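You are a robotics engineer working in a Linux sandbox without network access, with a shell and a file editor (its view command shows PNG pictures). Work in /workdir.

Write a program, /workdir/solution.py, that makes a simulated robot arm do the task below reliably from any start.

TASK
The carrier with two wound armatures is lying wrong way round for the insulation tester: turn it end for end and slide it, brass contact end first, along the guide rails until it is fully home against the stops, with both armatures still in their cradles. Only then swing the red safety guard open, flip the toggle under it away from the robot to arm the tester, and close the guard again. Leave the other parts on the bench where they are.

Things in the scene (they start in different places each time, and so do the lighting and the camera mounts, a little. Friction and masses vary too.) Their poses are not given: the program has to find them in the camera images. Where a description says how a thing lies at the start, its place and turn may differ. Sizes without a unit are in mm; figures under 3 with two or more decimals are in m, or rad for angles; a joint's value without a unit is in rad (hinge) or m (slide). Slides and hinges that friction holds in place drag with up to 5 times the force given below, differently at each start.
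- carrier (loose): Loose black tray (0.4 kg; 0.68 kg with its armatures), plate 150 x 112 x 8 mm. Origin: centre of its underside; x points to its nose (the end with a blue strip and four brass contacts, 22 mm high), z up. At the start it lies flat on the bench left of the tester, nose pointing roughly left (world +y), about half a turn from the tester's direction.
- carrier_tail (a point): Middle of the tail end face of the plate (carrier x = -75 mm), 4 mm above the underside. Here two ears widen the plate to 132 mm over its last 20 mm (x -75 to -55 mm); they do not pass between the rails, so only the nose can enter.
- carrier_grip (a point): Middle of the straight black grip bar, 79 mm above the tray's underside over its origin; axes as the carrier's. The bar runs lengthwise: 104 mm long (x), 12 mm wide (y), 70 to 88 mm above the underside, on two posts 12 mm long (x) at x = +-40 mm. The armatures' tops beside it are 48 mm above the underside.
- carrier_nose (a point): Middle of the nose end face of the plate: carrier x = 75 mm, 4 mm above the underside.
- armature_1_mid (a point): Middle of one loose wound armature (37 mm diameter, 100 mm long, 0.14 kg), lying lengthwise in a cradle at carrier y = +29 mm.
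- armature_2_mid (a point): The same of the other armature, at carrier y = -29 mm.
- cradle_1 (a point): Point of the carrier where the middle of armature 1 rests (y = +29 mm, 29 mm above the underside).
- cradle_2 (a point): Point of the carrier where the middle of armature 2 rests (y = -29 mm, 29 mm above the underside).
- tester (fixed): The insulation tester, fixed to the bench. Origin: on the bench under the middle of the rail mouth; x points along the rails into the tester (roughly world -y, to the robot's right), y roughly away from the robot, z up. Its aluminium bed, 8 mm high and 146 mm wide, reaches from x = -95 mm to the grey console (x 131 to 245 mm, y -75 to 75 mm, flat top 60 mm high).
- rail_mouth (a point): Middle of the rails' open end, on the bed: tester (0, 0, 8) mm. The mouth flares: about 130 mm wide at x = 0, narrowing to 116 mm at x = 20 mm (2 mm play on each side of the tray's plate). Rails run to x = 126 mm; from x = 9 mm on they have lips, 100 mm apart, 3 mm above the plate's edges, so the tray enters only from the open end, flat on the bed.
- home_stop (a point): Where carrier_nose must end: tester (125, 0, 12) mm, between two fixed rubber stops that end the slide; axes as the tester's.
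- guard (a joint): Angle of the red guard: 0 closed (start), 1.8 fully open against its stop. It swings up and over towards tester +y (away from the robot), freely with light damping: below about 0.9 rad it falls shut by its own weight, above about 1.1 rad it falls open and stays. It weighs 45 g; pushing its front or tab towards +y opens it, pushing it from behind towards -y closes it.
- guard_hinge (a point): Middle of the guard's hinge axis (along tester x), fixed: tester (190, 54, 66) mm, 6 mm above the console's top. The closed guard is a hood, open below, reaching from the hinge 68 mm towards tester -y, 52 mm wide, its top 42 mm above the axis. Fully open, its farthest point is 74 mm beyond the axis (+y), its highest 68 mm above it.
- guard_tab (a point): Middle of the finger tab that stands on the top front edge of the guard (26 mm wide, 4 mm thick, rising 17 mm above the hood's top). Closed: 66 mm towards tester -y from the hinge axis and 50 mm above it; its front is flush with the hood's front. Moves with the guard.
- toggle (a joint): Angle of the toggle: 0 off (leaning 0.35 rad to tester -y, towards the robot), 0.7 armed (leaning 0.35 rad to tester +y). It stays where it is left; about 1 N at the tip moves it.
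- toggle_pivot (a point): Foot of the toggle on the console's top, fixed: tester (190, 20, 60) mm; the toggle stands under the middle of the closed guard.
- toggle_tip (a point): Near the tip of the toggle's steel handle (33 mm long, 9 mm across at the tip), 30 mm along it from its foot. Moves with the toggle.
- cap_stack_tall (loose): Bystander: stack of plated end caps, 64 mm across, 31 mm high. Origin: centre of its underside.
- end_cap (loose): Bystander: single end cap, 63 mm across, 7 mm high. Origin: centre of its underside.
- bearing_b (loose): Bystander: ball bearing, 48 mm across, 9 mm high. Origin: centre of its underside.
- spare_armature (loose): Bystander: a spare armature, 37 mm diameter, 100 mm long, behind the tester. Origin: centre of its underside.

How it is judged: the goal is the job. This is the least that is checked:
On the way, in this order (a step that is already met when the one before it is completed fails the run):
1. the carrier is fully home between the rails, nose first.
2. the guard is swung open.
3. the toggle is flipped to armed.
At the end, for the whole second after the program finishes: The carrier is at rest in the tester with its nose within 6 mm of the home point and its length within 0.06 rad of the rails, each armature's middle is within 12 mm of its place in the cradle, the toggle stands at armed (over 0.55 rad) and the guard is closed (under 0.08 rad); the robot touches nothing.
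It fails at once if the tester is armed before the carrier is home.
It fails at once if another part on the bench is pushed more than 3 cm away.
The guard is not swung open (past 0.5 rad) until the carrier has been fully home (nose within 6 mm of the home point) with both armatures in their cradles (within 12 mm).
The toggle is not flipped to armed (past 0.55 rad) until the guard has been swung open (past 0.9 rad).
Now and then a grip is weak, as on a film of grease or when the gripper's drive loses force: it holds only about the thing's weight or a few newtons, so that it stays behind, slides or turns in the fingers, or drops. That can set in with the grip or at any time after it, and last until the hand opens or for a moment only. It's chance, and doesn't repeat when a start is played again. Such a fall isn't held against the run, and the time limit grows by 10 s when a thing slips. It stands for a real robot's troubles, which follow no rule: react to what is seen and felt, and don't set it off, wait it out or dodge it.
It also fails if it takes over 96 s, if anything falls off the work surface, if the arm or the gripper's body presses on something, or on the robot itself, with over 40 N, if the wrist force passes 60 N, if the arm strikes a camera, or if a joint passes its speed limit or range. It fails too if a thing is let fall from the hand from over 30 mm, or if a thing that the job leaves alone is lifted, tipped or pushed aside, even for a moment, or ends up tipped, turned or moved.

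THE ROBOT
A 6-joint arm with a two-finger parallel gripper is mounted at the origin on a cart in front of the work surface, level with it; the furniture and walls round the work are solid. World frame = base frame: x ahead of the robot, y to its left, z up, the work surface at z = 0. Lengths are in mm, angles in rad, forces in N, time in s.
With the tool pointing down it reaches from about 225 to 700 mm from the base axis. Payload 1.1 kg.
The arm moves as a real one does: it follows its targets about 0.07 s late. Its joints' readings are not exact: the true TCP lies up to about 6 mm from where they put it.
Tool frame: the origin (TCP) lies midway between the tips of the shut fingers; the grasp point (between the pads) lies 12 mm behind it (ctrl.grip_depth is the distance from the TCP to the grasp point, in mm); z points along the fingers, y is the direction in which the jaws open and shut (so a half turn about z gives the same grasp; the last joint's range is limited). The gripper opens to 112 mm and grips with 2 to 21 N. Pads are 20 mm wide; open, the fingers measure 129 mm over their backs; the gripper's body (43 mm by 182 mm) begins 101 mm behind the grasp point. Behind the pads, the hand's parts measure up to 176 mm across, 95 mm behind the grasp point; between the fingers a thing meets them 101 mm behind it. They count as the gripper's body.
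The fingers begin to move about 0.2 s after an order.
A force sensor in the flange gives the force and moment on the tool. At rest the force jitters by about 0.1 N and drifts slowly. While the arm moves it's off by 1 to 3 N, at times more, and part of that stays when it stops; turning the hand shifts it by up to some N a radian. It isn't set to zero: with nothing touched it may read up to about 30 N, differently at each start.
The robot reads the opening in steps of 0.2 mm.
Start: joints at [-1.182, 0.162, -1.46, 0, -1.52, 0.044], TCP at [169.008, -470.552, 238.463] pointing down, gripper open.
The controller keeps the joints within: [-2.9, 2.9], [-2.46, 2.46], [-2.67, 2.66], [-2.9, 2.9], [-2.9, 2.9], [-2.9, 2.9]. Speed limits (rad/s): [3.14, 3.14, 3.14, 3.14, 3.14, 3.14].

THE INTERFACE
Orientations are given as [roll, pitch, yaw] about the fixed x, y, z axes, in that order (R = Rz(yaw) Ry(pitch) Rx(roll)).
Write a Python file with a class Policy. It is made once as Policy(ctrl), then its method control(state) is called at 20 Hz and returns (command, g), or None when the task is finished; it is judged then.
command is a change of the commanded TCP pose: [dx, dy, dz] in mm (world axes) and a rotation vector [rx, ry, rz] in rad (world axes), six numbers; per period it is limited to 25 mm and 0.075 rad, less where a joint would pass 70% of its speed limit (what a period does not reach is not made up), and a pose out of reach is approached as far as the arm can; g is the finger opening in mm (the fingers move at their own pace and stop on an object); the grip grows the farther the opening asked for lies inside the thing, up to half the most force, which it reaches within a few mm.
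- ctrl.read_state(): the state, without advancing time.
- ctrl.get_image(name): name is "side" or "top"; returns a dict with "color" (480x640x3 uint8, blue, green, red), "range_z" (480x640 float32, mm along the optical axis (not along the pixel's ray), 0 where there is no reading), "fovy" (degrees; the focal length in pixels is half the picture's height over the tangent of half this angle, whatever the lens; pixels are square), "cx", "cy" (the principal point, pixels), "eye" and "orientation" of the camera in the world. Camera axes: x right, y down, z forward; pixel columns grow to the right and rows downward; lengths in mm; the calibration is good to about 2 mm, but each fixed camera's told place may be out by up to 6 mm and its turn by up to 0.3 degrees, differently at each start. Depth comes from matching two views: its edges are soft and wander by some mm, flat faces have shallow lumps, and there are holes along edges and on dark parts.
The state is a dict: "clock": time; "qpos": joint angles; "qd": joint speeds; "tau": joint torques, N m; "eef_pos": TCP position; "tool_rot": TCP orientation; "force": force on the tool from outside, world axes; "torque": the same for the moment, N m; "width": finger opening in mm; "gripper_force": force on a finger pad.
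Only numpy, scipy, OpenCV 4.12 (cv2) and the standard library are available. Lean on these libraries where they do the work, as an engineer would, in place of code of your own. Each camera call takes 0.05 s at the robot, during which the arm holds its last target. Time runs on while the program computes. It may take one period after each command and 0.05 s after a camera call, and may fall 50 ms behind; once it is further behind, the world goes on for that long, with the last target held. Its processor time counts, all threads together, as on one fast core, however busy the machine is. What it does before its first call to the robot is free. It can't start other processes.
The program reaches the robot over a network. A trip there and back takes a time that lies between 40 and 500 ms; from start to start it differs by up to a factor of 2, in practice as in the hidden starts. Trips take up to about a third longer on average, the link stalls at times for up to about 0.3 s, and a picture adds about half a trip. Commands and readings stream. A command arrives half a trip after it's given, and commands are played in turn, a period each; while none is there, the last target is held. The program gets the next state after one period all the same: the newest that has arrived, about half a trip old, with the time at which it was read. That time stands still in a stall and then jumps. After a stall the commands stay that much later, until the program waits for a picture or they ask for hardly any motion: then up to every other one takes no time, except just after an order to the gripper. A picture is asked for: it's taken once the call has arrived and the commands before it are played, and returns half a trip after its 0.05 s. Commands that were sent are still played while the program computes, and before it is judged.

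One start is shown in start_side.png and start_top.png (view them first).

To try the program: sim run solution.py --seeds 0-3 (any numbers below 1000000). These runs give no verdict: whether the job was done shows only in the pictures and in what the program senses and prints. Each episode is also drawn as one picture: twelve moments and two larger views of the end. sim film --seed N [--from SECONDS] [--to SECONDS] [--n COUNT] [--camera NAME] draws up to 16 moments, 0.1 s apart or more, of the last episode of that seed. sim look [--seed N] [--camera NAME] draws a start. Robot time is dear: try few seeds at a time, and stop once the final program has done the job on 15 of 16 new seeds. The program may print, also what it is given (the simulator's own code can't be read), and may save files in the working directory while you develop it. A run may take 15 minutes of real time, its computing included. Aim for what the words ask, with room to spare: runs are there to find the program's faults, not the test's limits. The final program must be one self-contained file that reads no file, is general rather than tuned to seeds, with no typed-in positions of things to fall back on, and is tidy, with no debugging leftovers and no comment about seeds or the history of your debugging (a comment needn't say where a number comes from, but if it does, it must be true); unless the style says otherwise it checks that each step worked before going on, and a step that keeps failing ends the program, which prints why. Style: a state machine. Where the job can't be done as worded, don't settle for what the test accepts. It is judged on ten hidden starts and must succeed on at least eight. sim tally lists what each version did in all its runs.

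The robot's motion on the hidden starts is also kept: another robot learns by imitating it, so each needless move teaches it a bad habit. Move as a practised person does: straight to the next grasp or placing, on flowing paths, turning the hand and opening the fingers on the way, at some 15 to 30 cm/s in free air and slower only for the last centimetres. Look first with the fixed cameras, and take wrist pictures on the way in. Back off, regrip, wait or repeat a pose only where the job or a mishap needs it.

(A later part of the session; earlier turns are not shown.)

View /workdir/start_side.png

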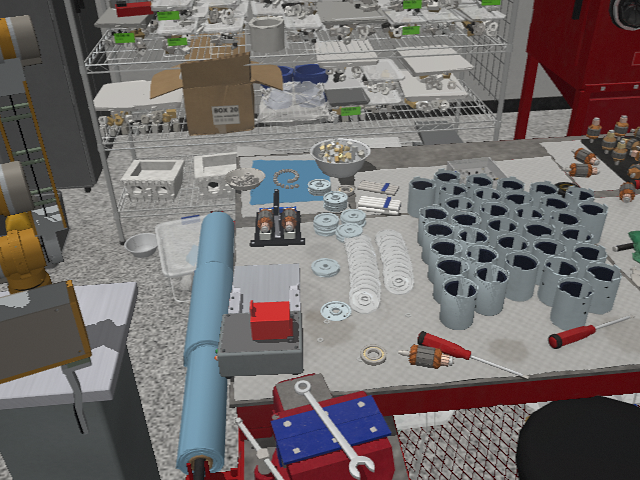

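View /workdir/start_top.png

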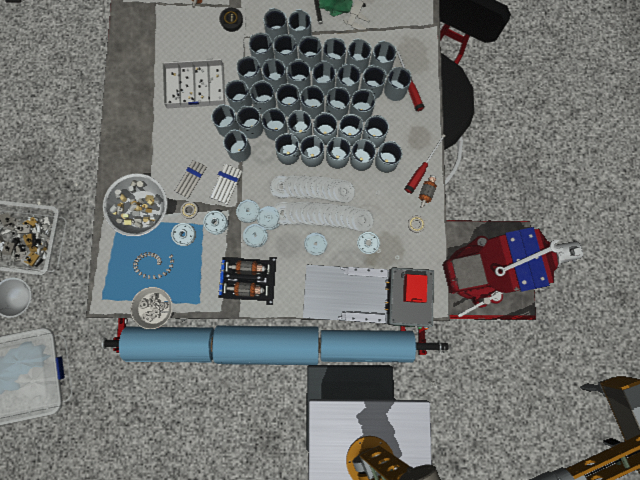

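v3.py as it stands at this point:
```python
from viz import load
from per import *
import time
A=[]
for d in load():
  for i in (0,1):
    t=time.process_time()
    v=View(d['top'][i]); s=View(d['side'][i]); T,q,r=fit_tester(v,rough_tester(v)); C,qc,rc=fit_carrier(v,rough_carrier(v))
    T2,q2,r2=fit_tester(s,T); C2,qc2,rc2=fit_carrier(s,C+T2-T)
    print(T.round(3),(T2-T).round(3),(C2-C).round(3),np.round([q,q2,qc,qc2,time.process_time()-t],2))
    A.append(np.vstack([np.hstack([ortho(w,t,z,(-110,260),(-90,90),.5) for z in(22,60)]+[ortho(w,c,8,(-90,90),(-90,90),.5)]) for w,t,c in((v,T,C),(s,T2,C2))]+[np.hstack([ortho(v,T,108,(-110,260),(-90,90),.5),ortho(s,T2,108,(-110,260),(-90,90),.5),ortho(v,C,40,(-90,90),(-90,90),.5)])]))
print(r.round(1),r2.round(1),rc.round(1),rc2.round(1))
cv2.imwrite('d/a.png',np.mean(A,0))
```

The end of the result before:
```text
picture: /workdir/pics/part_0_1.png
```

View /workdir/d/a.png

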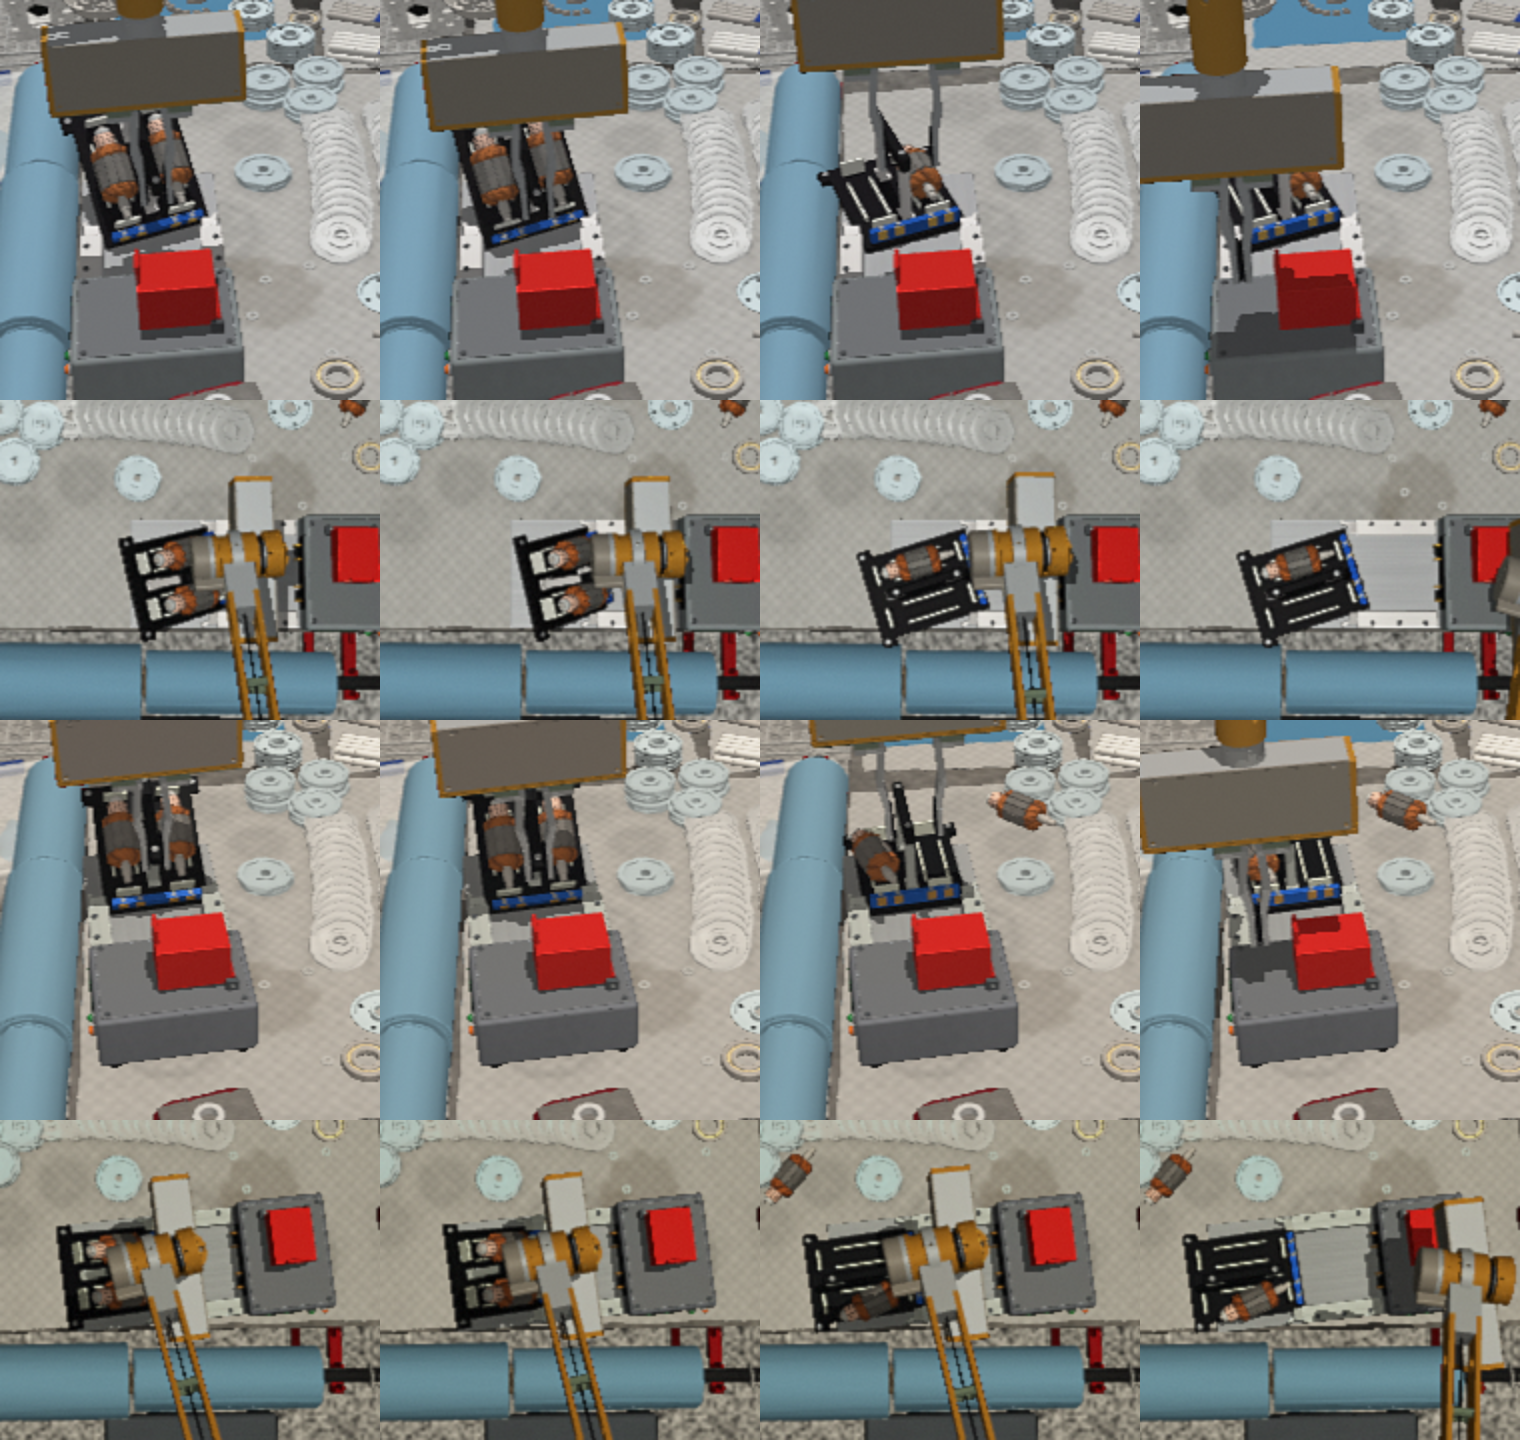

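```bash
cd /workdir; cat > solution.py <<'E'
"""Turn the armature carrier round, slide it into the insulation tester and arm the tester.

Lengths are in mm, angles in rad, forces in N. A pose is [x, y, z, yaw]; the tool always
points down. Each state of the machine is a generator that yields one target pose per control
period and returns the next state.
"""
from collections import Counter, deque

import cv2
import numpy as np
from scipy.optimize import least_squares
from scipy.spatial.transform import Rotation

DT = 0.05
START_POSE = np.array([169.008, -470.552, 238.463, -1.226])   # the arm's commanded start
WRIST_LIMIT = 2.7           # usable range of the last joint
MAX_TRIES = 5               # failures of one step before the program gives up

# Carrier and tester, each in its own frame.
BAR_WIDTH = 12.0
GRASP_Z = 65.0              # fingertips above the carrier's underside
BED_Z = 8.0
LANDING_X = -77.0           # carrier's origin with its nose just short of the rails
LIPS_X = -66.0              # ... with its nose at the start of the lips
HOME_X = 50.0               # ... with its nose at the stops
FLOAT = 1.3                 # held this far above the bed, it clears both bed and lips
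HINGE = np.array([190.0, 54.0, 66.0])
TOGGLE_PUSH_Z = 80.0
TOGGLE_ARMED_Y = 23.5       # near side of the armed handle at that height

# Hand.
FINGER = 8.5                # from the TCP to the back of a shut finger
OPEN = 44.0                 # opening for going on and off the bar
FREE_SPEED = 280.0
ACCEL = 700.0
POSE_SCALE = np.array([1.0, 1.0, 1.0, 200.0])   # a radian of turn counts as 200 mm of path


# ---------------------------------------------------------------------------- geometry

def wrap(angle):
    return (angle + np.pi) % (2 * np.pi) - np.pi


def turn(vectors, yaw):
    c, s = np.cos(yaw), np.sin(yaw)
    return np.asarray(vectors, float) @ np.array([[c, s, 0], [-s, c, 0], [0, 0, 1]])


def place(pose, points):
    """Points given in the frame of `pose`, in the world."""
    return turn(points, pose[3]) + pose[:3]


def local(pose, points):
    """World points in the frame of `pose`."""
    return turn(np.asarray(points, float) - pose[:3], -pose[3])


def on_guard(angle, y, z):
    """Tester coordinates of the guard's point (y, z), taken from the hinge with the guard shut."""
    c, s = np.cos(angle), np.sin(angle)
    return HINGE + [0.0, y * c + z * s, z * c - y * s]


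def up(dz):
    return np.array([0.0, 0.0, dz, 0.0])


def trajectory(poses, speeds, blend):
    """Poses, one per period, from rest to rest along a polyline with rounded corners."""
    pts = np.array(poses, float) * POSE_SCALE
    length = np.linalg.norm(np.diff(pts, axis=0), axis=1) + 1e-9
    unit = np.diff(pts, axis=0) / length[:, None]
    speeds = np.broadcast_to(speeds, len(length))
    room = 0.5 * length
    room[[0, -1]] = 0.9 * length[[0, -1]]
    cut = np.r_[0, np.minimum(np.minimum(room[:-1], room[1:]), blend), 0]

    t = np.linspace(0, 1, 40, endpoint=False)[:, None]
    path, limit = [], []
    for i, speed in enumerate(speeds):
        a, b = pts[i] + unit[i] * cut[i], pts[i + 1] - unit[i] * cut[i + 1]
        if length[i] - cut[i] - cut[i + 1] > 1e-3:
            path.append(a + (b - a) * t)
            limit.append(np.full(len(t), speed))
        if i + 1 < len(length):
            c = pts[i + 1] + unit[i + 1] * cut[i + 1]
            path.append((1 - t) ** 2 * b + 2 * t * (1 - t) * pts[i + 1] + t ** 2 * c)
            limit.append(speed + (speeds[i + 1] - speed) * t[:, 0])
    if not path:
        return pts[-1:] / POSE_SCALE
    path, v = np.vstack(path + [pts[-1:]]), np.concatenate(limit + [[0.0]])

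    step = np.diff(path, axis=0)
    ds = np.linalg.norm(step, axis=1) + 1e-9
    bend = np.linalg.norm(np.diff(step / ds[:, None], axis=0), axis=1) + 1e-9
    v[0], v[1:-1] = 0.0, np.minimum(v[1:-1], np.sqrt(ACCEL * ds[1:] / bend))
    for i in range(len(ds)):
        v[i + 1] = min(v[i + 1], np.sqrt(v[i] ** 2 + 2 * ACCEL * ds[i]))
    for i in reversed(range(len(ds))):
        v[i] = min(v[i], np.sqrt(v[i + 1] ** 2 + 2 * ACCEL * ds[i]))
    clock = np.r_[0, np.cumsum(2 * ds / (v[1:] + v[:-1]))]
    ticks = np.linspace(0, clock[-1], int(np.ceil(clock[-1] / DT)) + 1)[1:]
    return np.column_stack([np.interp(ticks, clock, axis) for axis in path.T]) / POSE_SCALE


# ---------------------------------------------------------------------------- vision

class Camera:
    """A fixed camera and its latest picture. The first picture levels it on the bench."""

    def __init__(self, image):
        self.focal = image["color"].shape[0] / 2 / np.tan(np.radians(image["fovy"]) / 2)
        self.centre = np.array([image["cx"], image["cy"]])
        self.rot = Rotation.from_euler("xyz", image["orientation"]).as_matrix()
        self.eye = np.array(image["eye"], float)
        self.update(image)
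        self.level()

    def update(self, image):
        self.bgr = image["color"].astype(np.float32)
        self.depth = image["range_z"]

    def level(self):
        p = self.points()
        p = p[(abs(p[:, 0] - 730) < 350) & (abs(p[:, 1] - 200) < 450) & (abs(p[:, 2]) < 20)]
        basis = np.c_[p[:, :2] - self.eye[:2], np.ones(len(p))]
        error = p[:, 2] - np.median(p[:, 2])
        for band in (8, 7, 6, 5, 5):
            flat = abs(error) < band
            plane = np.linalg.lstsq(basis[flat], p[flat, 2], rcond=None)[0]
            error = p[:, 2] - basis @ plane
        self.rot = Rotation.from_rotvec([-plane[1], plane[0], 0]).as_matrix() @ self.rot
        self.eye[2] -= plane[2]

    def points(self, mask=True):
        v, u = np.nonzero(mask & (self.depth > 0))
        z = self.depth[v, u]
        xy = (np.c_[u, v] - self.centre) / self.focal * z[:, None]
        return np.c_[xy, z] @ self.rot.T + self.eye

    def pixels(self, points):
        p = (points - self.eye) @ self.rot
        return p[..., :2] / p[..., 2:] * self.focal + self.centre

    def hidden(self, points):
        """Whether something stands well in front of each point."""
        seen = sample(self.depth, self.pixels(points), cv2.INTER_NEAREST)
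        return (seen > 0) & (seen < (points - self.eye) @ self.rot[:, 2] - 60)

    def red(self):
        b, g, r = cv2.split(self.bgr)
        return (r > 2.5 * g) & (r > 2.5 * b) & (r > 45)

    def copper(self):
        b, g, r = cv2.split(self.bgr)
        return (r > 1.45 * g) & (r < 3 * g) & (g > 1.3 * b) & (r > 40)

    def blue(self):
        b, g, r = cv2.split(self.bgr)
        return (b > 1.6 * g) & (b > 2.5 * r) & (b > 60)


def sample(image, uv, interpolation=cv2.INTER_LINEAR):
    return cv2.remap(image, uv.astype(np.float32), None, interpolation,
                     borderMode=cv2.BORDER_REPLICATE)


def pieces(edges):
    """Cut model edges into pieces about 22 mm long, of eight points each."""
    out = []
    for a, b in np.array(edges, float):
        n = max(1, round(np.linalg.norm(b - a) / 22))
        out += [a + (b - a) * ((i + np.linspace(0.06, 0.94, 8)) / n)[:, None] for i in range(n)]
    return np.array(out)


def silhouette(cam, pose, sides, bottom, top):
    """Outline edges of a slab whose sides are listed anticlockwise."""
    eye = local(pose, cam.eye)[:2]
    edges = []
    for a, b in sides:
        z = bottom if np.dot([b[1] - a[1], a[0] - b[0]], eye - a) > 0 else top
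        edges.append(((*a, z), (*b, z)))
    return edges


def find_edges(cam, image, points, reach):
    """Search across each projected piece; returns the normal, the pixel found and a weight.

    In a colour image any edge counts, in a one-channel image only a rise along the normal.
    """
    uv = cam.pixels(points)
    along = uv[:, -1] - uv[:, 0]
    normal = along[:, ::-1] * [-1, 1] / np.linalg.norm(along, axis=1)[:, None]
    shift = np.arange(-reach - 0.75, reach + 0.76, 0.25)
    grid = uv[:, :, None] + normal[:, None, None] * shift[:, None]
    profile = sample(image, grid.reshape(len(uv), -1, 2)).reshape(*grid.shape[:3], -1).mean(1)
    slope, shift = profile[:, 6:] - profile[:, :-6], shift[3:-3]
    strength = np.linalg.norm(slope, axis=2) if image.ndim == 3 else np.maximum(slope[..., 0], 0)
    best = (strength * np.exp(-0.5 * (shift / (1.2 * reach)) ** 2)).argmax(1)
    peak = strength[np.arange(len(uv)), best]
    near = np.maximum(strength - 0.6 * peak[:, None], 0) * (abs(shift - shift[best, None]) < 1.3)
    offset = near @ shift / (near.sum(1) + 1e-9)
    weight = np.clip(peak / max(0.5 * np.median(peak), 5.0), 0, 1)
    return normal, uv.mean(1) + normal * offset[:, None], weight


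def fit_edges(cam, image, model, pose, free, reaches, extra=lambda pose: []):
    """Refine the `free` entries of a pose on image edges; also returns the share that match."""
    pose, middles = np.array(pose, float), model.mean(1)
    for reach in reaches:
        normal, found, weight = find_edges(cam, image, place(pose, model), reach)

        def residuals(values):
            pose[free] = values / POSE_SCALE[free]
            miss = ((cam.pixels(place(pose, middles)) - found) * normal).sum(1)
            return np.r_[weight * miss, extra(pose)]

        fit = least_squares(residuals, (pose * POSE_SCALE)[free], f_scale=0.5, max_nfev=12,
                            loss="soft_l1" if reach > 2 else "cauchy", ftol=1e-4)
        miss = residuals(fit.x)[:len(model)]
    return pose, np.mean((abs(miss) < 0.9 * weight) & (weight > 0.5))


def guess_tester(cam):
    """Rough pose, from the shut guard's red top and the console round it."""
    red = cam.points(cam.red())
    red = red[(abs(red[:, 2] - 108) < 12) & (abs(red[:, 0] - 450) < 200) & (red[:, 1] > -260)]
    if len(red) < 50:
        return None
    guard = np.median(red, axis=0)
    p = cam.points()
    console = p[(np.hypot(*(p - guard)[:, :2].T) < 120) & (abs(p[:, 2] - 60) < 8)]
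    poses = [np.r_[guard + turn([-190, -20, -guard[2]], yaw), yaw]
             for yaw in -np.pi / 2 + np.arange(-0.5, 0.5, 0.02)]
    return max(poses, key=lambda pose: np.sum(
        np.all(abs(local(pose, console)[:, :2] - [188, 0]) < [57, 75], axis=1)))


def fit_tester(cam, pose, free):
    edges = [((-95, -70, 8), (-95, 70, 8)), ((168, 54, 108), (212, 54, 108))]
    edges += [((x, -8, 108), (x, 50, 108)) for x in (164, 216)]
    for side in (-1, 1):
        edges += [((x0, side * y, z), (x1, side * y, z))
                  for x0, x1, y, z in ((-92, -5, 73, 8), (24, 120, 71, 22), (24, 120, 50, 22))]
    edges += silhouette(cam, pose, [((138, -75), (238, -75)), ((238, 75), (138, 75))], 3, 58)
    model = pieces(edges)
    model = model[cam.hidden(place(pose, model)).mean(1) < 0.3]
    return fit_edges(cam, cam.bgr, model, pose, free, (7, 4, 3, 2, 1.5))


def guess_carrier(cam, tester):
    """Rough pose at any turn, from the copper windings, the black plate and the blue strip."""
    copper = cam.points(cam.copper())
    p = local(tester, copper)
    copper = copper[(abs(p[:, 2] - 45) < 22) & (abs(p[:, 1]) < 130) & (abs(p[:, 0] + 180) < 300)]
    if len(copper) < 30:
        return None
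    centre = np.median(copper, axis=0) * [1, 1, 0]
    centre = copper[np.hypot(*(copper - centre)[:, :2].T) < 120].mean(0) * [1, 1, 0]
    dark = cv2.blur(np.float32(cam.bgr.max(2) < 55), (2, 2))
    xs, ys = np.arange(-70, 71, 10), np.arange(-50, 51, 10)
    marks = [(dark, 1.0, [(x, y, 8) for x in xs for y in (-52, 52)] + [(-70, y, 8) for y in ys]),
             (dark, -1.0, [(x, y, 0) for x in xs[3:] for y in (-64, 64)]
              + [(x, y, 0) for y in ys for x in (-83, 83)]),
             (np.float32(cam.blue()), 0.5, [(71, y, 22) for y in ys[1:-1]]),
             (np.float32(cam.copper()), 0.5,
              [(x, y, 44) for x in (-20, 20) for y in (-37, -29, -21, 21, 29, 37)])]
    spots = centre + np.array([(x, y, 0) for x in range(-15, 16, 3) for y in range(-15, 16, 3)])
    yaws = np.arange(-np.pi, np.pi, 0.07)
    score = np.array([sum(gain * sample(image, cam.pixels(turn(pts, yaw) + spots[:, None])).mean(1)
                          for image, gain, pts in marks) for yaw in yaws])
    i, j = np.unravel_index(score.argmax(), score.shape)
    return np.r_[spots[j], yaws[i]]


def fit_carrier(cam, pose, tester, free=(0, 1, 3)):
    """Fit the black plate's outline, leaving out what the arm or the rails' lips cover."""
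    sides = [((-50, -56), (72, -56)), ((72, 56), (-50, 56)), ((-75, 62), (-75, -62)),
             ((-73, -66), (-57, -66)), ((-57, 66), (-73, 66)), ((75, -44), (75, 44))]
    model = pieces(silhouette(cam, pose, sides, 0, 8))
    world = place(pose, model)
    model = model[(cam.hidden(world).mean(1) < 0.2) & (local(tester, world)[..., 0].max(1) < 6)]
    if len(model) < 5:
        return pose, 0.0
    brightness = np.minimum(cam.bgr.max(2), 90)
    return fit_edges(cam, brightness, model, pose, list(free), (5, 3, 2, 1.5))


def armatures_seated(cam, carrier):
    """Whether a pair of copper windings is centred on each cradle."""
    p = local(carrier, cam.points(cam.copper()))
    p = p[(abs(p[:, 0]) < 80) & (p[:, 2] > 15)]
    for y in (-29, 29):
        own = p[abs(p[:, 1] - y) < 25]
        for x in (-20, 20):
            winding = own[abs(own[:, 0] - x) < 16]
            if len(winding) < 12 or np.hypot(*(np.median(winding[:, :2], axis=0) - [x, y])) > 10:
                return False
    return True


def fit_hand(cam, pose):
    """Where the hand really is, from the grey, orange-framed face of its body; None if unsure."""
    pose = np.array(pose, float)
    if local(pose, cam.eye)[0] < 0:
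        pose[3] += np.pi
    eye = local(pose, cam.eye)
    p = local(pose, cam.points())
    face = p[np.all(abs(p - [21.5, 0, 155]) < [20, 65, 22], axis=1)]
    if len(face) < 200 or abs(eye[1]) > eye[0]:
        return None
    middle = place(pose, np.median(face, axis=0))
    model = pieces([((21.5, -85.5, 186), (21.5, -85.5, 126)), ((21.5, 85.5, 126), (21.5, 85.5, 186)),
                    ((21.5, -80, 122), (21.5, 80, 122))])
    seen, match = fit_edges(cam, cam.bgr[..., 2] - cam.bgr[..., 0], model, pose, [0, 1, 2],
                            (8, 4, 2), lambda fit: [0.2 * (local(fit, middle)[0] - 21.5),
                                                    0.1 * (fit[2] - pose[2])])
    return seen[:3] if match > 0.7 and np.linalg.norm(seen - pose) < 20 else None


def guard_angle(cam, tester):
    """The guard's angle, from the middle of its flank in the side view; None if not seen."""
    p = local(tester, cam.points(cam.red())) - HINGE
    flank = p[(abs(p[:, 0] - 26) < 7) & (np.hypot(p[:, 1], p[:, 2]) < 90) & (p[:, 2] > -10)]
    if len(flank) < 40:
        return None
    _, y, z = flank.mean(0)
    return wrap(np.arctan2(20, -34) - np.arctan2(z, y))


# ---------------------------------------------------------------------------- the job

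class Failure(Exception):
    """The job cannot go on."""


class Policy:
    def __init__(self, ctrl):
        self.ctrl = ctrl
        self.target = START_POSE.copy()     # commanded pose
        self.opening = 112.0
        self.state = None
        self.forces = deque(maxlen=4)
        self.top = self.side = None
        self.tester = self.carrier = None
        self.hand_error = np.zeros(3)       # hand as the cameras see it, less its reading
        self.clutter = None                 # points of the other things near the carrier
        self.empty_fz = 0.0                 # vertical force reading with nothing in the hand
        self.held_z = 0.0                   # hand's reading that puts the carrier at z = 0
        self.armed = False
        self.failures = Counter()
        self.machine = self.run()

    def control(self, state):
        self.state = state
        self.forces.append(np.array(state["force"], float))
        pose = next(self.machine, None)
        if pose is None:
            return None
        step, self.target = pose - self.target, np.array(pose)
        return np.r_[step[:3], 0.0, 0.0, step[3]], self.opening

    def run(self):
        step = self.survey
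        try:
            while step is not None:
                step = yield from step()
            print("Done: carrier home, tester armed, guard shut.")
        except Failure as failure:
            print(f"Stopped: {failure}.")

    def retry(self, why, step):
        """Count a failed check and go on with `step`, unless that check keeps failing."""
        self.failures[why] += 1
        if self.failures[why] >= MAX_TRIES:
            raise Failure(f"{why}, {MAX_TRIES} times")
        print(f"{self.state['clock']:.1f} s: {why}; trying again.")
        return step

    # ---- sensing

    @property
    def hand(self):
        """The hand's pose by the joint readings."""
        yaw = self.target[3] + wrap(self.state["tool_rot"][2] - self.target[3])
        return np.r_[self.state["eef_pos"], yaw]

    @property
    def force(self):
        """Smoothed force on the tool, in the tester's axes."""
        return turn(np.mean(self.forces, axis=0), -self.tester[3])

    @property
    def load(self):
        """The weight that the hand carries."""
        return self.empty_fz - self.force[2]

    def on_bar(self):
        return abs(self.state["width"] - BAR_WIDTH) < 3

    def hand_in_tester(self):
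        return local(self.tester, self.hand[:3] + self.hand_error)

    def carrier_in_tester(self):
        return np.r_[local(self.tester, self.carrier[:3]), wrap(self.carrier[3] - self.tester[3])]

    def look(self, name):
        camera = getattr(self, name)
        camera.update(self.ctrl.get_image(name))
        self.state = self.ctrl.read_state()
        return camera

    def calibrate_hand(self):
        seen = fit_hand(self.look("side"), self.hand + np.r_[self.hand_error, 0])
        if seen is not None:
            self.hand_error = seen - self.hand[:3]

    def find_carrier(self):
        """Locate the carrier in the top camera's latest picture."""
        pose = guess_carrier(self.top, self.tester)
        if pose is None:
            return False
        pose[2] = BED_Z * np.clip((local(self.tester, pose[:3])[0] + 170) / 75, 0, 1)
        self.carrier, match = fit_carrier(self.top, pose, self.tester)
        if match < 0.55:
            return False
        if not armatures_seated(self.top, self.carrier):
            raise Failure("an armature is not in its cradle")
        return True

    def carrier_home(self):
        x, _, _, yaw = self.carrier_in_tester()
        return x > HOME_X - 3.5 and abs(yaw) < 0.05

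    def carrier_in_rails(self):
        x, y, _, yaw = self.carrier_in_tester()
        return x > LIPS_X and abs(y) < 8 and abs(yaw) < 0.15

    # ---- moving

    def at(self, frame, point, yaw=None):
        """Command pose for a point of a frame, with the jaws across the frame's x axis."""
        if yaw is None:
            yaw = self.target[3] + wrap(2 * (frame[3] - self.target[3])) / 2
        return np.r_[place(frame, point) - self.hand_error, yaw]

    def move(self, poses, speeds, blend=40.0, stop=lambda: False):
        """Follow a path; returns False if `stop` cut it short."""
        for pose in trajectory([self.target, *poses], speeds, blend):
            if stop():
                return False
            yield pose
        return True

    def wait(self, seconds, until=lambda: False):
        """Hold the target; returns whether `until` came true."""
        for _ in range(round(seconds / DT)):
            if until():
                return True
            yield self.target
        return until()

    def grasp_yaw(self):
        """The hand's turn on the bar that keeps the wrist in range up to the tester."""
        def wrist_use(yaw):
            return max(abs(np.arctan2(self.carrier[1], self.carrier[0]) - yaw),
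                       abs(np.arctan2(self.tester[1], self.tester[0]) - self.rail_yaw(yaw)))
        yaws = wrap(self.carrier[3] + np.array([0, np.pi]))
        return min(yaws, key=wrist_use)

    def rail_yaw(self, yaw):
        """The hand's turn that lines the carrier, gripped at `yaw`, up with the rails."""
        return wrap(yaw + self.tester[3] - self.carrier[3])

    def carry_height(self, start, end):
        """A low lift that still clears whatever the plate sweeps over."""
        height = 20.0
        for share in np.linspace(0, 1, 30):
            pose = start + (end - start) * share + np.r_[self.hand_error, 0]
            p = local(pose, self.clutter)
            under = self.clutter[(abs(p[:, 0]) < 85) & (abs(p[:, 1]) < 74), 2]
            if len(under) > 3:
                height = max(height, np.percentile(under, 90) + 10)
        return min(height, 55.0)

    # ---- states

    def survey(self):
        """Find the tester and the carrier, and bring both cameras into one frame."""
        yield self.target
        self.top = Camera(self.ctrl.get_image("top"))
        self.side = Camera(self.ctrl.get_image("side"))
        guess = guess_tester(self.top)
        if guess is None:
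            return self.retry("the tester is not in sight", self.survey)
        from_top, top_match = fit_tester(self.top, guess, [0, 1, 3])
        from_side, side_match = fit_tester(self.side, from_top, [0, 1])
        if top_match < 0.5 or side_match < 0.35:
            return self.retry("the tester's outline does not fit", self.survey)
        self.tester = (from_top + from_side) / 2
        self.top.eye += (self.tester - from_top)[:3]
        self.side.eye += (self.tester - from_side)[:3]
        if not self.find_carrier():
            return self.retry("the carrier is not in sight", self.survey)

        p = self.top.points(cv2.erode(np.uint8(self.top.depth > 0), None) > 0)
        c, t = local(self.carrier, p), local(self.tester, p)
        self.clutter = p[(p[:, 2] > 16) & (np.hypot(c[:, 0], c[:, 1]) < 400) & (t[:, 0] < -15)
                         & ((abs(c[:, 0]) > 88) | (abs(c[:, 1]) > 70))]
        return self.reach

    def reach(self):
        """Swing over to the carrier and bring the open fingers down beside its bar."""
        self.opening = OPEN
        grasp = self.at(self.carrier, [0, 0, GRASP_Z], self.grasp_yaw())
        over = grasp + up(85)
        path, speeds = [over, grasp + up(25), grasp], [FREE_SPEED, 200, 90]
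        if local(self.tester, self.target[:3])[0] > HINGE[0] + 60:
            # Coming from beyond the console: stay high until past the guard.
            via = self.target + 0.6 * (over - self.target)
            via[2] = max(via[2], 200)
            path, speeds = [via] + path, [FREE_SPEED] + speeds
        yield from self.move(path, speeds, blend=120)
        yield from self.wait(0.15)
        self.calibrate_hand()
        return self.grip

    def grip(self):
        """Centre on the bar while the fingers close."""
        self.opening = 0.0
        self.forces.clear()
        yield from self.wait(0.1)
        self.empty_fz = self.force[2]
        yield from self.move([self.at(self.carrier, [0, 0, GRASP_Z])], 40)
        firm = yield from self.wait(1.6, lambda: self.on_bar() and self.state["gripper_force"] > 7)
        if not firm:
            return self.retry("no firm grip on the bar", self.let_go)
        self.held_z = self.hand[2] - self.carrier[2]
        return self.slide if self.carrier_in_rails() else self.carry

    def carry(self):
        """Lift the carrier a little, turn it on the way, and bring it down before the rails."""
        start = self.target.copy()
        end = self.at(self.tester, [LANDING_X, 0, 0], self.rail_yaw(start[3]))
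        end[2] = self.held_z + BED_Z
        height = self.held_z + max(self.carry_height(start, end), self.carrier[2] + 18)
        path = [np.r_[start[:2], height, start[3]], np.r_[end[:2], height, end[3]], end + up(2)]
        speeds = [100, 260, 50]

        def dropped():
            aloft = self.hand[2] > max(start[2], end[2]) + 7
            return not self.on_bar() or (aloft and self.load < 2)

        while not (yield from self.move(path, speeds, blend=14, stop=dropped)):
            # Motion upsets the force reading, so the verdict is taken at rest.
            if not (yield from self.wait(0.7, lambda: self.on_bar() and self.load > 4)):
                return self.retry("the carrier slipped", self.let_go)
            path, speeds = path[-2:], speeds[-2:]
        return self.land

    def land(self):
        """Set the carrier flat on the bed, which gives the bed's height, and see how it lies."""
        def resting():
            return self.load < 2.5

        bed = np.r_[self.target[:2], self.held_z + BED_Z, self.target[3]]
        yield from self.move([bed + up(-1)], 15, stop=resting)
        if not (yield from self.wait(0.5, resting)):
            if (yield from self.move([bed + up(-8)], 5, stop=resting)):
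                return self.retry("the bed was not felt", self.let_go)
        yield np.r_[self.target[:2], self.hand[2], self.target[3]]
        self.calibrate_hand()
        self.held_z = self.hand[2] - BED_Z
        expected = np.r_[place(self.tester, [LANDING_X, 0, BED_Z]), self.tester[3]]
        self.carrier, match = fit_carrier(self.look("top"), expected, self.tester)
        x, y, _, yaw = self.carrier_in_tester()
        if match < 0.6 or not self.on_bar() or x > LIPS_X - 2 or abs(y) > 10 or abs(yaw) > 0.15:
            return self.retry("the carrier is not lined up before the rails", self.let_go)
        return self.slide

    def slide(self):
        """Slide the carrier home with the hand bearing its weight, so that it cannot tip."""
        x0, _, _, skew = self.carrier_in_tester()
        grip = local(self.carrier, self.hand[:3])
        yaw = self.hand[3] - skew

        def pose(x):
            return np.r_[place(self.tester, [x + grip[0], grip[1], 0])[:2],
                         self.held_z + BED_Z + FLOAT, yaw]

        def progress():
            return local(self.tester, self.hand[:3])[0] - grip[0]

        free = self.force

        def blocked():
            return free[0] - self.force[0] > 4.5

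        def trouble():
            sunk = progress() > x0 + 15 and self.load < 1.5
            return blocked() or sunk or not self.on_bar()

        marks = [(x0 + 2, 15), (LIPS_X + 14, 30), (HOME_X - 10, 90), (HOME_X + 4, 25)]
        marks = [(x, speed) for x, speed in marks if x >= x0 + 2]
        if (yield from self.move([pose(x) for x, _ in marks], [v for _, v in marks], 8, trouble)):
            if not (yield from self.wait(0.3, trouble)):
                yield from self.move([pose(HOME_X + 12)], 12, stop=trouble)
        if progress() < HOME_X - 6:
            jammed = blocked()
            yield from self.move([pose(progress() - (6 if jammed else 0))], 60)
            return self.retry("the carrier stuck" if jammed else "the carrier slipped", self.let_go)
        self.opening = OPEN
        yield from self.move([pose(progress() + 1) + up(-FLOAT)], 30)
        yield from self.wait(1.0, lambda: self.state["width"] > BAR_WIDTH + 4)
        return self.go_to_guard

    def let_go(self):
        """After a mishap: lower the carrier if the hand still bears it, and open the fingers."""
        yield from self.wait(0.4)
        if self.on_bar() and self.load > 3:
            floor = np.r_[self.target[:2], self.held_z - 3, self.target[3]]
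            yield from self.move([floor], 15, stop=lambda: self.load < 2)
        self.opening = OPEN + 16
        yield from self.wait(1.2, lambda: self.state["width"] > OPEN)
        return self.relocate

    def relocate(self):
        """Move out of the top camera's way and find the carrier again."""
        x = np.clip(self.hand_in_tester()[0] + 230, -60, HINGE[0])
        clear = np.r_[self.target[:2], 170, self.target[3]]
        yield from self.move([clear, self.at(self.tester, [x, -30, 180], self.target[3])], 250)
        self.look("top")
        if not self.find_carrier():
            return self.retry("the carrier is not in sight", self.relocate)
        return self.go_to_guard if self.carrier_home() else self.reach

    def go_to_guard(self):
        """Go to the front of the guard's tab, from where the carrier is in full view."""
        front = self.at(self.tester, on_guard(0, -68, 47) + [0, -FINGER - 12, 0])
        rise = np.r_[self.target[:2], max(self.target[2], 150), self.target[3]]
        over = front + np.r_[turn([-10, -8, 0], self.tester[3])[:2], 37, 0]

        def shut_when_clear():
            if self.target[2] > 115:
                self.opening = 0.0
            return False

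        yield from self.move([rise, over, front], [200, 250, 120], 45, shut_when_clear)
        self.look("top")
        if not self.find_carrier():
            return self.retry("the carrier is not in sight", self.relocate)
        if not self.carrier_home():
            yield from self.move([front + up(50)], 200)
            return self.retry("the carrier is not home", self.reach)
        return self.open_guard

    def open_guard(self):
        """Push the tab along its arc until the guard falls open."""
        arc = [on_guard(a, -68, 47) + [0, -FINGER, 0] for a in np.linspace(0, 1.4, 8)]
        yield from self.move([self.at(self.tester, p) for p in arc], [50] + [120] * 7)
        yield from self.wait(0.15)
        angle = guard_angle(self.look("side"), self.tester)
        if angle is None or angle < 1.25:
            self.calibrate_hand()
            yield from self.move([self.target + up(20)], 150)
            return self.retry("the guard did not open", self.go_to_guard)
        return self.flip_toggle

    def flip_toggle(self):
        """Push the toggle over until it is felt to stand against its far stop."""
        def finger(y, z=TOGGLE_PUSH_Z):
            return self.at(self.tester, [HINGE[0], y - FINGER, z])

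        free = self.force
        height = max(self.hand_in_tester()[2], 125)

        def stopped():
            return free[1] - self.force[1] > 8 and self.hand_in_tester()[1] + FINGER > 15

        path = [finger(-8, height), finger(-8), finger(TOGGLE_ARMED_Y), finger(TOGGLE_ARMED_Y + 14)]
        yield from self.move(path, [200, 150, 50, 25], [40, 9, 9], stopped)
        felt = yield from self.wait(0.6, stopped)
        if not felt or abs(self.hand_in_tester()[1] + FINGER - TOGGLE_ARMED_Y) > 7:
            yield from self.move([finger(0), finger(0, 125)], 100)
            yield from self.wait(0.2)
            self.calibrate_hand()
            return self.retry("the toggle was not felt at its stop", self.flip_toggle)
        return self.close_guard

    def close_guard(self):
        """Reach over the open guard and push its tab back until it falls shut."""
        arc = [on_guard(a, -64, 59) + [0, FINGER, -12] for a in np.linspace(1.8, 0.65, 7)]
        y, z = self.hand_in_tester()[1:]
        behind = arc[0][1] + 14
        path = [[HINGE[0], y - 4, z + 4], [HINGE[0], y - 4, 160], [HINGE[0], behind + 4, 160],
                [HINGE[0], behind, arc[0][2] - 2], *arc[1:], arc[-1] + [0, -15, 45]]
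        speeds = [80, 200, 250, 150, 60] + [120] * 5 + [150]
        yield from self.move([self.at(self.tester, p) for p in path], speeds, 28)
        yield from self.wait(0.2)
        angle = guard_angle(self.look("side"), self.tester)
        if angle is None or angle > 0.25:
            self.calibrate_hand()
            return self.retry("the guard did not shut", self.close_guard)
        return None
E
sed -i '/self.armed = False/d;/^WRIST_LIMIT/d' solution.py
cat > dbg_tail.py <<'E'

import pickle as _p
np.set_printoptions(suppress=True,linewidth=200,precision=2)
_P=Policy
def _w(name):
    f=globals()[name]
    def g(*a,**k):
        r=f(*a,**k); print('   ',name,r); return r
    globals()[name]=g
for _n in ('fit_tester','fit_carrier','guard_angle'): _w(_n)
class _C:
    def __init__(s,c,o): s.c=c; s.o=o
    def get_image(s,n):
        im=s.c.get_image(n); s.o.ims.append((s.o.tag,n,im,s.c.read_state())); return im
    def read_state(s): return s.c.read_state()
class Policy(_P):
    def __init__(s,ctrl):
        s.ims=[]; s.log=[]; s.tag=''; s.seed=None
        super().__init__(_C(ctrl,s))
        for n in 'survey reach grip carry land slide let_go relocate go_to_guard open_guard flip_toggle close_guard'.split(): setattr(s,n,s.mk(n,getattr(s,n)))
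    def mk(s,n,f):
        def g():
            s.tag=n
            print('%5.1f %s'%(s.state['clock'],n), *((s.hand_error,'C',s.carrier_in_tester()*[1,1,1,100],'H',s.hand_in_tester(),'load %.1f'%s.load) if s.carrier is not None else ()))
            return (yield from f())
        return g
    def carry_height(s,a,b):
        h=super().carry_height(a,b); print('    lift',h); return h
    def control(s,st):
        r=super().control(st)
        s.log.append((s.tag,s.target.copy(),s.opening,st,s.hand_error.copy(),s.empty_fz))
        if r is None:
            n='d/r_%d.pkl'%abs(s.log[0][3]['force'][0]*1000); print(n)
            _p.dump(dict(log=s.log,ims=s.ims,T=s.tester,eyes=(s.top.eye,s.side.eye),rots=(s.top.rot,s.side.rot)),open(n,'wb'))
        return r
E
cat > tr.py <<'E'
import sys,pickle
from solution import *
np.set_printoptions(suppress=True,linewidth=200,precision=1,sign=' ',floatmode='fixed')
d=pickle.load(open(sys.argv[1],'rb')); T=d['T']; tags=sys.argv[2].split(','); k=int(sys.argv[3]) if len(sys.argv)>3 else 2; f0=None
for i,(tag,p,g,st,e,fz) in enumerate(d['log']):
    if tag in tags:
        if f0 is None: f0=st['force'].copy(); t0=st['torque']
        if i%k==0: print(tag,'%.2f'%st['clock'],local(T,p[:3]+e),local(T,st['eef_pos']+e),turn(st['force']-np.r_[f0[:2],fz],-T[3]),100*turn(st['torque']-t0,-T[3]),'%.1f %.1f %.3f'%(st['width'],st['gripper_force'],wrap(st['tool_rot'][2]-p[3])))
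E
cat solution.py dbg_tail.py > dbg.py; sim run dbg.py --seeds 0-1
```

```text
seed 0: ran (36.1 s, 0.33 s of it while the program computed)
  peaks (forces smoothed over 0.04 s; joint_speed as a share of its limit): {'wrist_N': 24.45, 'joint_speed': 0.39}
  printed:
      0.0 survey
        fit_tester (array([445.58,  59.34,   0.  ,  -1.57]), np.float64(0.8333333333333334))
        fit_tester (array([442.41,  55.33,   0.  ,  -1.57]), np.float64(0.8222222222222222))
        fit_carrier (array([471.38, 273.41,   0.  ,   1.74]), np.float64(0.8333333333333334))
      0.0 reach [0. 0. 0.] C [-215.96   28.31    0.   -297.98] H [ 525.14 -277.01  235.46] load 20.8
      5.9 grip [ 5.83 -2.63  0.52] C [-215.96   28.31    0.   -297.98] H [-213.48   34.05   65.57] load 20.9
      6.7 carry [ 5.83 -2.63  0.52] C [-215.96   28.31    0.   -297.98] H [-214.51   26.49   63.64] load -0.1
        lift 20.0
      9.9 land [ 5.83 -2.63  0.52] C [-215.96   28.31    0.   -297.98] H [-81.95   1.22  84.65] load 6.6
        fit_carrier (array([445.09, 136.87,   8.  ,  -1.57]), np.float64(0.8))
     11.8 slide [ 4.79 -1.32 -0.06] C [-79.53   1.43   8.    -0.52] H [-78.09  -0.4   71.12] load 1.9
    14.7 s: the carrier stuck; trying again.
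     14.7 let_go [ 4.79 -1.32 -0.06] C [-79.53   1.43   8.    -0.52] H [44.2  -1.38 73.58] load 2.7
     16.4 relocate [ 4.79 -1.32 -0.06] C [-79.53   1.43   8.    -0.52] H [38.73 -0.69 65.42] load 0.1
        fit_carrier (array([442.53,  11.17,   8.  ,  -1.57]), np.float64(1.0))
     18.2 reach [ 4.79 -1.32 -0.06] C [46.16 -1.66  8.   -0.64] H [190.39 -31.16 180.2 ] load 0.5
     22.1 grip [ 4.03 -0.98  0.36] C [46.16 -1.66  8.   -0.64] H [45.31 -2.08 73.65] load 0.3
     23.0 slide [ 4.03 -0.98  0.36] C [46.16 -1.66  8.   -0.64] H [46.41 -2.06 72.59] load -0.1
     24.4 go_to_guard [ 4.03 -0.98  0.36] C [46.16 -1.66  8.   -0.64] H [56.77  0.24 73.61] load 1.0
        fit_carrier (array([443.84,   5.71,   8.  ,  -1.57]), np.float64(1.0))
     26.4 open_guard [ 4.03 -0.98  0.36] C [51.63 -0.37  8.   -0.7 ] H [190.53 -33.91 113.34] load -0.8
        guard_angle 1.5263571329611452
     28.4 flip_toggle [ 4.03 -0.98  0.36] C [51.63 -0.37  8.   -0.7 ] H [188.79  80.74 140.16] load -2.8
     30.8 close_guard [ 4.03 -0.98  0.36] C [51.63 -0.37  8.   -0.7 ] H [190.28  15.91  79.52] load -7.6
        guard_angle 0.005710321399097218
    Done: carrier home, tester armed, guard shut.
    d/r_6515.pkl
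seed 1: ran (48.18 s, 0.43 s of it while the program computed)
  peaks (forces smoothed over 0.04 s; joint_speed as a share of its limit): {'wrist_N': 42.82, 'joint_speed': 0.36}
  printed:
      0.0 survey
        fit_tester (array([441.52, 121.19,   0.  ,  -1.49]), np.float64(1.0))
        fit_tester (array([446.75, 113.42,   0.  ,  -1.49]), np.float64(0.8181818181818182))
        fit_carrier (array([456.61, 419.25,   0.  ,   1.39]), np.float64(0.8333333333333334))
      0.0 reach [0. 0. 0.] C [-299.85   37.69    0.    287.72] H [ 561.23 -323.    235.46] load 5.4
      6.1 grip [6.17 1.38 1.01] C [-299.85   37.69    0.    287.72] H [-300.71   43.82   66.01] load 5.9
      6.8 carry [6.17 1.38 1.01] C [-299.85   37.69    0.    287.72] H [-297.29   36.5    63.3 ] load 0.2
        lift 20.0
      9.8 land [6.17 1.38 1.01] C [-299.85   37.69    0.    287.72] H [-81.55   1.41  84.55] load 7.0
        fit_carrier (array([434.9 , 193.33,   8.  ,  -1.49]), np.float64(0.8333333333333334))
     11.7 slide [3.54 0.57 1.4 ] C [-76.53  -2.84   8.    -0.06] H [-77.87  -2.34  71.84] load 1.1
    13.0 s: the carrier stuck; trying again.
     13.0 let_go [3.54 0.57 1.4 ] C [-76.53  -2.84   8.    -0.06] H [-62.3   -0.69  72.84] load -2.8
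     14.1 relocate [3.54 0.57 1.4 ] C [-76.53  -2.84   8.    -0.06] H [-77.77   2.1   74.26] load 0.0
        fit_carrier (array([439.22, 175.47,   8.  ,  -1.48]), np.float64(1.0))
     16.2 reach [3.54 0.57 1.4 ] C [-58.37  -0.03   8.     0.58] H [152.83 -29.58 181.53] load 1.2
     20.2 grip [3.49 1.81 1.15] C [-58.37  -0.03   8.     0.58] H [-59.77  -0.15  72.64] load -0.0
     20.9 slide [3.49 1.81 1.15] C [-58.37  -0.03   8.     0.58] H [-57.19   0.76  72.63] load -0.6
     24.1 go_to_guard [3.49 1.81 1.15] C [-58.37  -0.03   8.     0.58] H [59.44  4.06 75.48] load 2.6
        fit_carrier (array([448.08,  65.71,   8.  ,  -1.48]), np.float64(1.0))
     25.9 open_guard [3.49 1.81 1.15] C [51.75 -0.39  8.    0.67] H [190.63 -33.49 113.35] load -0.3
        guard_angle 1.3798978167707272
     27.8 flip_toggle [3.49 1.81 1.15] C [51.75 -0.39  8.    0.67] H [188.4   84.17 143.75] load -4.8
    32.0 s: the toggle was not felt at its stop; trying again.
     32.0 flip_toggle [1.44 0.81 1.51] C [51.75 -0.39  8.    0.67] H [190.86 -11.1  124.91] load -0.1
    35.6 s: the toggle was not felt at its stop; trying again.
     35.6 flip_toggle [1.23 0.87 1.79] C [51.75 -0.39  8.    0.67] H [189.37  -8.8  124.87] load -0.2
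    39.5 s: the toggle was not felt at its stop; trying again.
     39.5 flip_toggle [1.13 0.47 1.89] C [51.75 -0.39  8.    0.67] H [190.06  -8.7  124.77] load -0.1
    43.1 s: the toggle was not felt at its stop; trying again.
     43.1 flip_toggle [1.3  0.77 1.88] C [51.75 -0.39  8.    0.67] H [189.47  -8.59 124.49] load -0.2
    Stopped: the toggle was not felt at its stop, 5 times.
    d/r_1821.pkl
seed 0 drawn, picture: /workdir/pics/film_10_0.png
seed 1 drawn, picture: /workdir/pics/film_10_1.png
2 run
```

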